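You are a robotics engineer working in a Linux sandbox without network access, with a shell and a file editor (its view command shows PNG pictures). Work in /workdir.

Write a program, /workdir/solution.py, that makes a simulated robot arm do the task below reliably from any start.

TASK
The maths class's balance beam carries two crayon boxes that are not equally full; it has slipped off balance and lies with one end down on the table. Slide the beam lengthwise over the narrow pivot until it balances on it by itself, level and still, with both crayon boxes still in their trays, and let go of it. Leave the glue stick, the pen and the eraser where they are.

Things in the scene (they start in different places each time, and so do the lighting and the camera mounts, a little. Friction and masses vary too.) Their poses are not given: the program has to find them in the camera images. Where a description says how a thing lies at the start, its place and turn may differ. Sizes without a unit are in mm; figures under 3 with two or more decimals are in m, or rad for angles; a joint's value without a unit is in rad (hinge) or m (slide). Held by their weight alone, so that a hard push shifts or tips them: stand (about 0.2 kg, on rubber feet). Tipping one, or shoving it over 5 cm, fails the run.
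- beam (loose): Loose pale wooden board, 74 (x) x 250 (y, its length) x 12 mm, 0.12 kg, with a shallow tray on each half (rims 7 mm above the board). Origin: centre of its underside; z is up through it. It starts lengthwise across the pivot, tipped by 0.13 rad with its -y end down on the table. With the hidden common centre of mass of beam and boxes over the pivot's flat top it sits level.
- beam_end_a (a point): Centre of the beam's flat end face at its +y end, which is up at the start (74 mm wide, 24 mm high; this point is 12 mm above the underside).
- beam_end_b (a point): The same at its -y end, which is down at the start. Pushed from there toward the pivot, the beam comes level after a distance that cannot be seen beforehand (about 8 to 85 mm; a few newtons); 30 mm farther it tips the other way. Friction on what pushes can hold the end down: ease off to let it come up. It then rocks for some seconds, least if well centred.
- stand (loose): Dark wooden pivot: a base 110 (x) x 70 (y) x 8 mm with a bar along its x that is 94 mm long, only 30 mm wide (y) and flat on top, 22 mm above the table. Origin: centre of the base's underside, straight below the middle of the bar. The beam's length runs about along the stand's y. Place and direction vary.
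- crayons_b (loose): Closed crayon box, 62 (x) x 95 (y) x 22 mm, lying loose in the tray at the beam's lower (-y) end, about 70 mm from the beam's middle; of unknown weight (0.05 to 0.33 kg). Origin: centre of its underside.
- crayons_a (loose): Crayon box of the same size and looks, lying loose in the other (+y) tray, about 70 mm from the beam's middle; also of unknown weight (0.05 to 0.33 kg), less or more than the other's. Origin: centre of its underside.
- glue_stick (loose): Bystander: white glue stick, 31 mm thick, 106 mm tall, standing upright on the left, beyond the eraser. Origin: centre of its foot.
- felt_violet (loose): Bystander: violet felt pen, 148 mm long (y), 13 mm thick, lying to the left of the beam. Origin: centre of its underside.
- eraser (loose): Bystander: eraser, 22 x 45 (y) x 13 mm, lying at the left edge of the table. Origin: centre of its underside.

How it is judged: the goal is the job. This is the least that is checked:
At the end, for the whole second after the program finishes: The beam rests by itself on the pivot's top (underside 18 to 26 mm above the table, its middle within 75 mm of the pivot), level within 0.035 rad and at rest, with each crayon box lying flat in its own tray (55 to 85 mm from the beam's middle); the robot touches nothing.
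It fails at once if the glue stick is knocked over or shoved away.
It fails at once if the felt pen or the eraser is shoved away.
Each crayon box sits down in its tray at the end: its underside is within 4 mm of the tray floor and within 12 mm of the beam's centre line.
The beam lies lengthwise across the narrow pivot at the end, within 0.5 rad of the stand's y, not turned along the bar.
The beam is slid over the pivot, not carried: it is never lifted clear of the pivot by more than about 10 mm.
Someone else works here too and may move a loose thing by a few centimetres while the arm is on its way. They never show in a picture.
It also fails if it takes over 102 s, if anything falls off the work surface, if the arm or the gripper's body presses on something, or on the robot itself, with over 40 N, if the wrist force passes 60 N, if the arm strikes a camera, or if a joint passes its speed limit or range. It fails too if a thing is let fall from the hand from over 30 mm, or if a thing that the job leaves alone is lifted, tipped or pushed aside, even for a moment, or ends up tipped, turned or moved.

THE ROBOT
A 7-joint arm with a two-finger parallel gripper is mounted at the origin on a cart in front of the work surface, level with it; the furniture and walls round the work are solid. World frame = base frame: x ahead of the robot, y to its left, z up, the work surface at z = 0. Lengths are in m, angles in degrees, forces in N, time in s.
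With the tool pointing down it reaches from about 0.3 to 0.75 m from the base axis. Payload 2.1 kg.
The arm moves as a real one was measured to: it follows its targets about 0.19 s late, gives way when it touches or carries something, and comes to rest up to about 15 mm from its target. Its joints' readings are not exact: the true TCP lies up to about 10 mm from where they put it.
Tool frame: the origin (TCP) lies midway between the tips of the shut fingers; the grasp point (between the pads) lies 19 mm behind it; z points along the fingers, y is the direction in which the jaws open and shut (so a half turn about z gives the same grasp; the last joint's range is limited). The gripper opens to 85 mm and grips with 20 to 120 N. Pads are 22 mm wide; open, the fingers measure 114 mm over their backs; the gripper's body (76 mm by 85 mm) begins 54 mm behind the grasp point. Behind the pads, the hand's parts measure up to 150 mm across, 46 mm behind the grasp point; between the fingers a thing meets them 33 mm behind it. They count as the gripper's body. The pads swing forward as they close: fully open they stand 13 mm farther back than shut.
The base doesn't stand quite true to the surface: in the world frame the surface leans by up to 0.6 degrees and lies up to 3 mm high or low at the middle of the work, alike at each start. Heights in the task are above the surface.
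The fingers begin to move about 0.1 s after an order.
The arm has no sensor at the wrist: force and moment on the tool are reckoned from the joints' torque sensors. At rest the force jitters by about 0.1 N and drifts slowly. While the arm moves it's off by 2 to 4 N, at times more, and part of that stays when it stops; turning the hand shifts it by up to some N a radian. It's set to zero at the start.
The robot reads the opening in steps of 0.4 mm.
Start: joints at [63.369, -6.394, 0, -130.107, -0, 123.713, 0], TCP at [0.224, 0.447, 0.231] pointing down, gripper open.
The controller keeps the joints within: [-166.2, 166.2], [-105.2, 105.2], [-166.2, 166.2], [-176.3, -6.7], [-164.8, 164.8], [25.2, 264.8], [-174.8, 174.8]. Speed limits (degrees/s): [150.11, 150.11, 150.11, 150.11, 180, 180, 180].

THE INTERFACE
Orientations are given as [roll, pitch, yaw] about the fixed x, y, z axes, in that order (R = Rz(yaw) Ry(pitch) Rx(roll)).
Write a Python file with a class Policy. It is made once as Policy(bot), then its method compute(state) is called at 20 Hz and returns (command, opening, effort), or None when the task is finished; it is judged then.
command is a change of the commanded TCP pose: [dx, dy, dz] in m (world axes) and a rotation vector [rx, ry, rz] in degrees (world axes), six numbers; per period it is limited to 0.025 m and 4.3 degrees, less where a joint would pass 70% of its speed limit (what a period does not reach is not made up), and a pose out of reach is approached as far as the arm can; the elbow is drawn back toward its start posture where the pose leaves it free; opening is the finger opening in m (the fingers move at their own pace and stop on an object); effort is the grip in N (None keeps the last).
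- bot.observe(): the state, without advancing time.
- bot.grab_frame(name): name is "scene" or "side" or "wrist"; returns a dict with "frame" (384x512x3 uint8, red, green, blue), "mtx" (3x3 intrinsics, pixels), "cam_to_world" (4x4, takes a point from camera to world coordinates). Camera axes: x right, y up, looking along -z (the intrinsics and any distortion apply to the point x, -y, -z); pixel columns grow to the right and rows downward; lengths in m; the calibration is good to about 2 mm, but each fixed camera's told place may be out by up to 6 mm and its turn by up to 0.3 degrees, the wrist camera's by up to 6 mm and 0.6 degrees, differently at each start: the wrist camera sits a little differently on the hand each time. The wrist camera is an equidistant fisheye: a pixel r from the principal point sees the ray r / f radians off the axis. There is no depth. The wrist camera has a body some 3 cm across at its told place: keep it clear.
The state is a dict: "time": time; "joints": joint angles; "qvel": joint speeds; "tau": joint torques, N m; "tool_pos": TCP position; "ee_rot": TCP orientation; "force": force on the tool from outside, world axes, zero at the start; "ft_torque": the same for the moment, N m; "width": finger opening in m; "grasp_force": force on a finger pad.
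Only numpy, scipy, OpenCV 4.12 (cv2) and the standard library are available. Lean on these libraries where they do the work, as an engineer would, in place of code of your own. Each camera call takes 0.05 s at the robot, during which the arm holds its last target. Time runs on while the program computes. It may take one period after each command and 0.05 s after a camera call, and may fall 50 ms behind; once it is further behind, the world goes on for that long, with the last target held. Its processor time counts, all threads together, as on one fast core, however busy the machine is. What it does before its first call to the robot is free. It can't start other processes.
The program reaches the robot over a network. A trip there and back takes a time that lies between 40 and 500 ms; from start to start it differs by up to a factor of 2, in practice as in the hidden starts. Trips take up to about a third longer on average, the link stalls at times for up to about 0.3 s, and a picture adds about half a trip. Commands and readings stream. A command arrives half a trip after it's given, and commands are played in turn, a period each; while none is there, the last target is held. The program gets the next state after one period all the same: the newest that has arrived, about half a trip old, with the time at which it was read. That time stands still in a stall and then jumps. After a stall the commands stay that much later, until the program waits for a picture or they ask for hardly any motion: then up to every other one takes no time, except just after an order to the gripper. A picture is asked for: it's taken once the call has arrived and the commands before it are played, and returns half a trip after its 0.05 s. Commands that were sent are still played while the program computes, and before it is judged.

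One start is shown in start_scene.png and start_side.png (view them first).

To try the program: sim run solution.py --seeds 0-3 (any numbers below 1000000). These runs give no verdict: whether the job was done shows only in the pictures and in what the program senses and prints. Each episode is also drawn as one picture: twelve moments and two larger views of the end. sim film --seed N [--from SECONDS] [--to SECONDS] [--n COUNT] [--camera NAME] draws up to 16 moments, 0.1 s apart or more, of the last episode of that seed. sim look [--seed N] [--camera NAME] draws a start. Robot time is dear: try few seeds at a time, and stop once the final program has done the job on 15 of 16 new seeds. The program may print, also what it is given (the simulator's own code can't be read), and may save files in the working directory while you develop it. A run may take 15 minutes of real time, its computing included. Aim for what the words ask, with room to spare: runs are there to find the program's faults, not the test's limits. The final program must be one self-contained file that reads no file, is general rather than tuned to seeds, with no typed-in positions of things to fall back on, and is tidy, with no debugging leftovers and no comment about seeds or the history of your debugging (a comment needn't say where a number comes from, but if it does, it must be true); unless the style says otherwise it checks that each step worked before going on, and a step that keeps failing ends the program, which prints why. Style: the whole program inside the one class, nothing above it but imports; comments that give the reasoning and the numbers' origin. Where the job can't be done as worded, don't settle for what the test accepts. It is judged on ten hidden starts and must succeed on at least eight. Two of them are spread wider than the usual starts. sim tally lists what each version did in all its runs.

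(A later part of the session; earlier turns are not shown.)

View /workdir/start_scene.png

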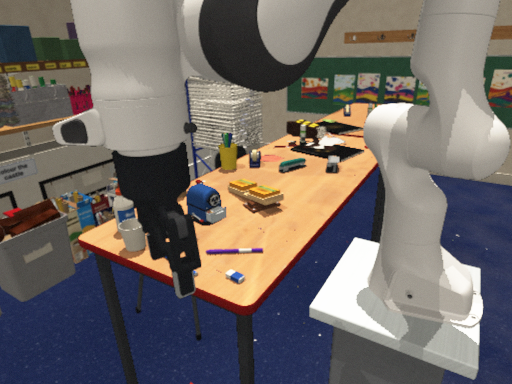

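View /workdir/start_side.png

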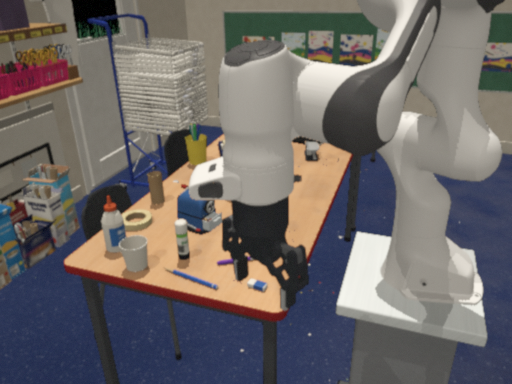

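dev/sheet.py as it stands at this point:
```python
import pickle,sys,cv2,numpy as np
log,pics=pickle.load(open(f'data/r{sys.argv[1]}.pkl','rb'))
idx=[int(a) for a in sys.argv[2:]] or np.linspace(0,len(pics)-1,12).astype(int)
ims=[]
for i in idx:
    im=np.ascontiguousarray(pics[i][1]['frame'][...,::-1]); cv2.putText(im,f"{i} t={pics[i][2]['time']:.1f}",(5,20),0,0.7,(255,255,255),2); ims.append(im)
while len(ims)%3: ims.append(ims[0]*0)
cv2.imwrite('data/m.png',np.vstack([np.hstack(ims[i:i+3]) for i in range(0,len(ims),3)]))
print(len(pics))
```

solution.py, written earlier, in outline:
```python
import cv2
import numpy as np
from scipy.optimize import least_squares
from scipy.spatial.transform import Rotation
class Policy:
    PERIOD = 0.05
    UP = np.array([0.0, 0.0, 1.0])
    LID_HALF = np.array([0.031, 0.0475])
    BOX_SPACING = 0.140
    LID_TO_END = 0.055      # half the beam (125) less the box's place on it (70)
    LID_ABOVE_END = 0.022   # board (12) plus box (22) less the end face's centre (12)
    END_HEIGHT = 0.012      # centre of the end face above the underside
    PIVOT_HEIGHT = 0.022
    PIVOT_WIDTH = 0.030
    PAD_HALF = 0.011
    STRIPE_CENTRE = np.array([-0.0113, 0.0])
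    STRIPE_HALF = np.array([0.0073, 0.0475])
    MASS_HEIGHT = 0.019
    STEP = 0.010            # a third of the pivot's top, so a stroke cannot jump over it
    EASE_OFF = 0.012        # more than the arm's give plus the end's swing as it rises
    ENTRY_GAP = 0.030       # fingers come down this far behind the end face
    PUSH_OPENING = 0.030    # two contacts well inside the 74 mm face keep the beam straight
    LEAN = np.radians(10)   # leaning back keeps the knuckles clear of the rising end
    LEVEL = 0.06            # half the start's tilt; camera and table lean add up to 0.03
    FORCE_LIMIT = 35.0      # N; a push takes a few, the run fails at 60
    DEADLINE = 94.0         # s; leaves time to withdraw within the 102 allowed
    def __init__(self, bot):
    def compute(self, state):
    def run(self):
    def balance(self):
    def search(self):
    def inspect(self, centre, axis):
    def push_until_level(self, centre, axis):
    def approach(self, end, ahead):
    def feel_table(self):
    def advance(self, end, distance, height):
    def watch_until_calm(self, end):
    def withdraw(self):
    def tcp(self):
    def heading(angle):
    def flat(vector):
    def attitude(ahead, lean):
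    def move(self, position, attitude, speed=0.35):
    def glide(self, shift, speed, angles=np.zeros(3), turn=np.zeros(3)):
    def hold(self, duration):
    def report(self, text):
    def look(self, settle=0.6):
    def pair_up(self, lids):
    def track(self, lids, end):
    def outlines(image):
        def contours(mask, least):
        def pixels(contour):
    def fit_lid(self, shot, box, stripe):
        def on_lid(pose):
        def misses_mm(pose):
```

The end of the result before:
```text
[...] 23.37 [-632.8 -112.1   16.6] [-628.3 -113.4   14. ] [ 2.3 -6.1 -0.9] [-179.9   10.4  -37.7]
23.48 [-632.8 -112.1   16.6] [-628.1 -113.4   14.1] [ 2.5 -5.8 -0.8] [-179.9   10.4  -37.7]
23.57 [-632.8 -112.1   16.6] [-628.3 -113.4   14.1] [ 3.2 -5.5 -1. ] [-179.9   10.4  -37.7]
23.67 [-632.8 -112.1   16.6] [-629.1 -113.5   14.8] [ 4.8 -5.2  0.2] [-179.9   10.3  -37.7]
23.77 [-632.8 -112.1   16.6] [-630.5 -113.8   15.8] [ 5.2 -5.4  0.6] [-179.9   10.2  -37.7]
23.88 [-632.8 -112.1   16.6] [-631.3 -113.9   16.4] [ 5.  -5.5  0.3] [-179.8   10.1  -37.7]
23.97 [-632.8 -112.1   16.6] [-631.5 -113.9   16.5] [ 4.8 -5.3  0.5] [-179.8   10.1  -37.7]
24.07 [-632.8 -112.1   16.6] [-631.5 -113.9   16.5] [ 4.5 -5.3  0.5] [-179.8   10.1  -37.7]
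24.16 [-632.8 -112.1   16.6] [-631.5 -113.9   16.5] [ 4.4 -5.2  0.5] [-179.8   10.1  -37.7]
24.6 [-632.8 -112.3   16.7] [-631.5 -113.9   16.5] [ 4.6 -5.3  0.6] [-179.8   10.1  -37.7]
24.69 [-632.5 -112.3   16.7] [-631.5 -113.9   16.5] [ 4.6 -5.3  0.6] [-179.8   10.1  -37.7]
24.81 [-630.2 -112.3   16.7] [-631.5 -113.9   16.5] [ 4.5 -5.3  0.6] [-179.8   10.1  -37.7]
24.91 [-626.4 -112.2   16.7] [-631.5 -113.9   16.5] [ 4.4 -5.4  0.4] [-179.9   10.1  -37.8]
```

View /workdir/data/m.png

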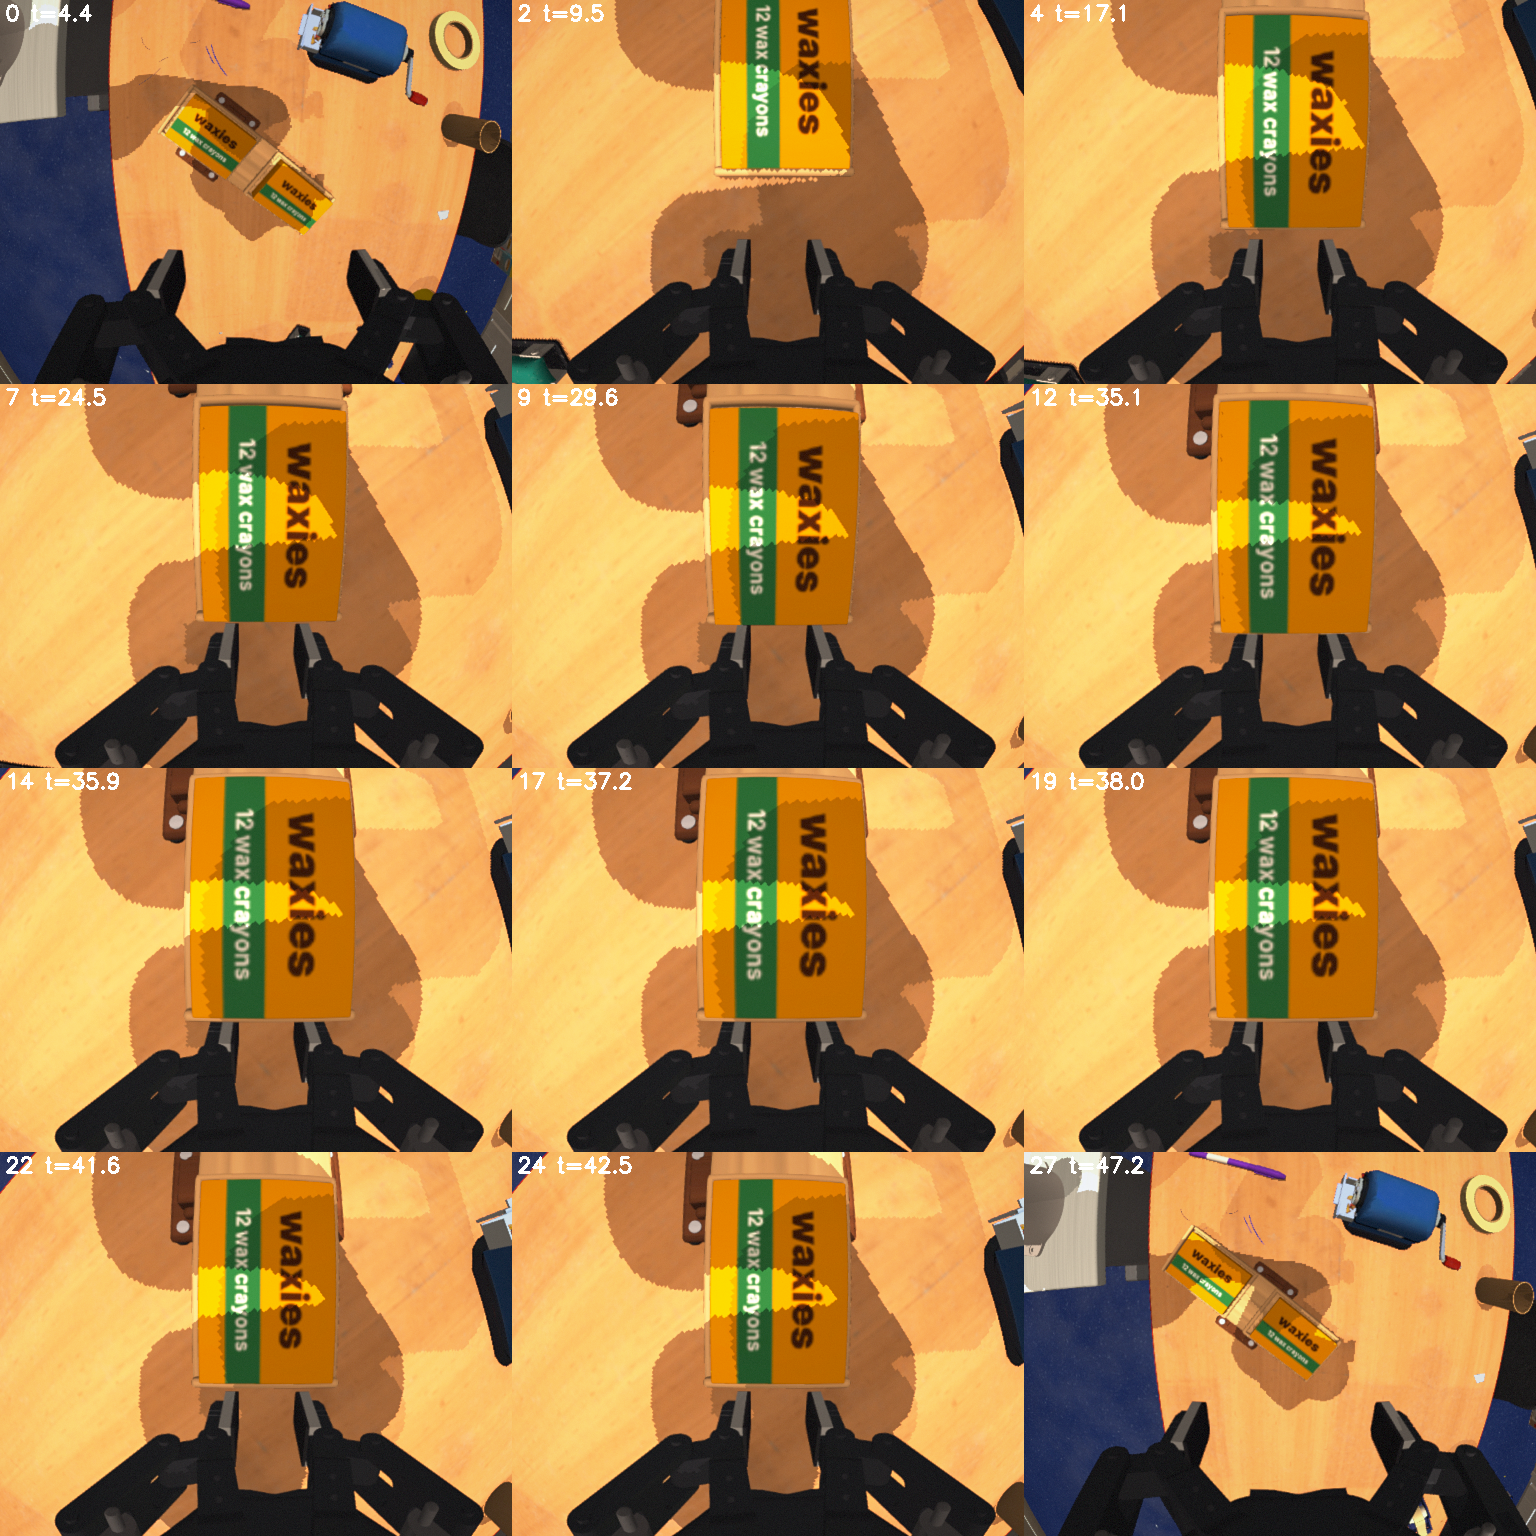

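```bash
cd /workdir; cat > dev/fits.py <<'E'
import pickle,sys,numpy as np
sys.path.insert(0,'/workdir')
from solution import Policy
np.set_printoptions(precision=4,suppress=True,linewidth=200)
p=Policy.__new__(Policy)
for i,(n,f,st) in enumerate(pickle.load(open(f'data/r{sys.argv[1]}.pkl','rb'))[1]):
    l=[p.fit_lid(f,*q) for q in p.outlines(f['frame'])]; print(i,round(st['time'],1),st['tool_pos'],[x and np.r_[x] for x in l])
E
python3 dev/fits.py 8; python3 dev/sheet.py 8 1 25 26
```

View /workdir/data/m.png

```text
0 4.4 [ 0.4803 -0.2264  0.2784] [array([ 0.5329, -0.2897,  0.0373, -0.7849,  0.6125,  0.0943]), array([ 0.421 , -0.2003,  0.0579, -0.7863,  0.6123,  0.0825])]
1 6.9 [ 0.6077 -0.3428  0.0873] [array([ 0.5308, -0.2807,  0.0441, -0.7812,  0.6127,  0.1201])]
2 9.5 [ 0.6019 -0.3375  0.0255] [array([ 0.5306, -0.2795,  0.0444, -0.7833,  0.612 ,  0.109 ])]
3 14.1 [ 0.6013 -0.3373  0.0078] [array([ 0.5305, -0.2792,  0.0446, -0.7833,  0.6122,  0.1082])]
4 17.1 [ 0.5828 -0.3197  0.0187] [array([ 0.5305, -0.2796,  0.0454, -0.7836,  0.6114,  0.1105])]
5 19.5 [ 0.5793 -0.3178  0.0147] [array([ 0.5304, -0.2795,  0.0456, -0.7839,  0.6114,  0.1079])]
6 22.0 [ 0.5725 -0.3129  0.016 ] [array([ 0.5235, -0.2748,  0.0458, -0.7825,  0.6116,  0.1167])]
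7 24.5 [ 0.5643 -0.3061  0.0165] [array([ 0.5157, -0.2689,  0.0462, -0.7823,  0.6099,  0.1263])]
8 27.1 [ 0.5565 -0.2999  0.0166] [array([ 0.5086, -0.2633,  0.0466, -0.7784,  0.6129,  0.1358])]
9 29.6 [ 0.5486 -0.2939  0.0165] [array([ 0.5014, -0.258 ,  0.0471, -0.7771,  0.6115,  0.1486])]
10 32.1 [ 0.5408 -0.2877  0.0165] [array([ 0.4941, -0.2525,  0.0477, -0.7762,  0.61  ,  0.1594])]
11 34.7 [ 0.5326 -0.2816  0.0167] [array([ 0.4842, -0.245 ,  0.0568, -0.7856,  0.6172,  0.044 ])]
12 35.1 [ 0.5326 -0.2816  0.0167] [array([ 0.4846, -0.2452,  0.056 , -0.7849,  0.6167,  0.0599])]
13 35.5 [ 0.5326 -0.2816  0.0167] [array([ 0.4839, -0.2447,  0.0577, -0.7859,  0.6175,  0.0316])]
14 35.9 [ 0.5326 -0.2816  0.0167] [array([ 0.4822, -0.2434,  0.0616, -0.7861,  0.6172, -0.0319])]
15 36.3 [ 0.5326 -0.2816  0.0167] [array([ 0.4835, -0.2445,  0.0584, -0.786 ,  0.6179,  0.0189])]
16 36.8 [ 0.5326 -0.2816  0.0167] [array([ 0.4822, -0.2435,  0.0614, -0.7861,  0.6173, -0.03  ])]
17 37.2 [ 0.5326 -0.2816  0.0167] [array([ 0.4823, -0.2436,  0.0611, -0.7861,  0.6175, -0.0257])]
18 37.6 [ 0.5326 -0.2816  0.0167] [array([ 0.4829, -0.2439,  0.0599, -0.7864,  0.6177, -0.0071])]
19 38.0 [ 0.5326 -0.2816  0.0167] [array([ 0.4824, -0.2436,  0.0608, -0.7863,  0.6175, -0.0227])]
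20 38.5 [ 0.5326 -0.2816  0.0167] [array([ 0.4825, -0.2436,  0.0607, -0.7862,  0.6176, -0.0213])]
21 41.2 [ 0.528  -0.2769  0.0387] [array([ 0.4759, -0.2392,  0.0604, -0.785 ,  0.619 , -0.0238])]
22 41.6 [ 0.528  -0.2769  0.0387] [array([ 0.4758, -0.2392,  0.0605, -0.785 ,  0.6191, -0.0233])]
23 42.0 [ 0.528  -0.2769  0.0387] [array([ 0.4758, -0.2392,  0.0605, -0.7849,  0.6191, -0.023 ])]
24 42.5 [ 0.528  -0.2769  0.0387] [array([ 0.4758, -0.2391,  0.0605, -0.7849,  0.6191, -0.0232])]
25 44.3 [ 0.5446 -0.2844  0.1445] [array([ 0.4765, -0.2409,  0.059 , -0.783 ,  0.6218, -0.0146]), None]
26 45.1 [ 0.522  -0.2804  0.1785] [array([ 0.4764, -0.2418,  0.0582, -0.7842,  0.6203, -0.017 ]), None]
27 47.2 [ 0.469  -0.2199  0.2804] [array([ 0.4756, -0.2468,  0.0551, -0.7816,  0.6233, -0.0261]), array([ 0.3644, -0.1578,  0.0532, -0.7798,  0.626 ,  0.0066])]
28
```

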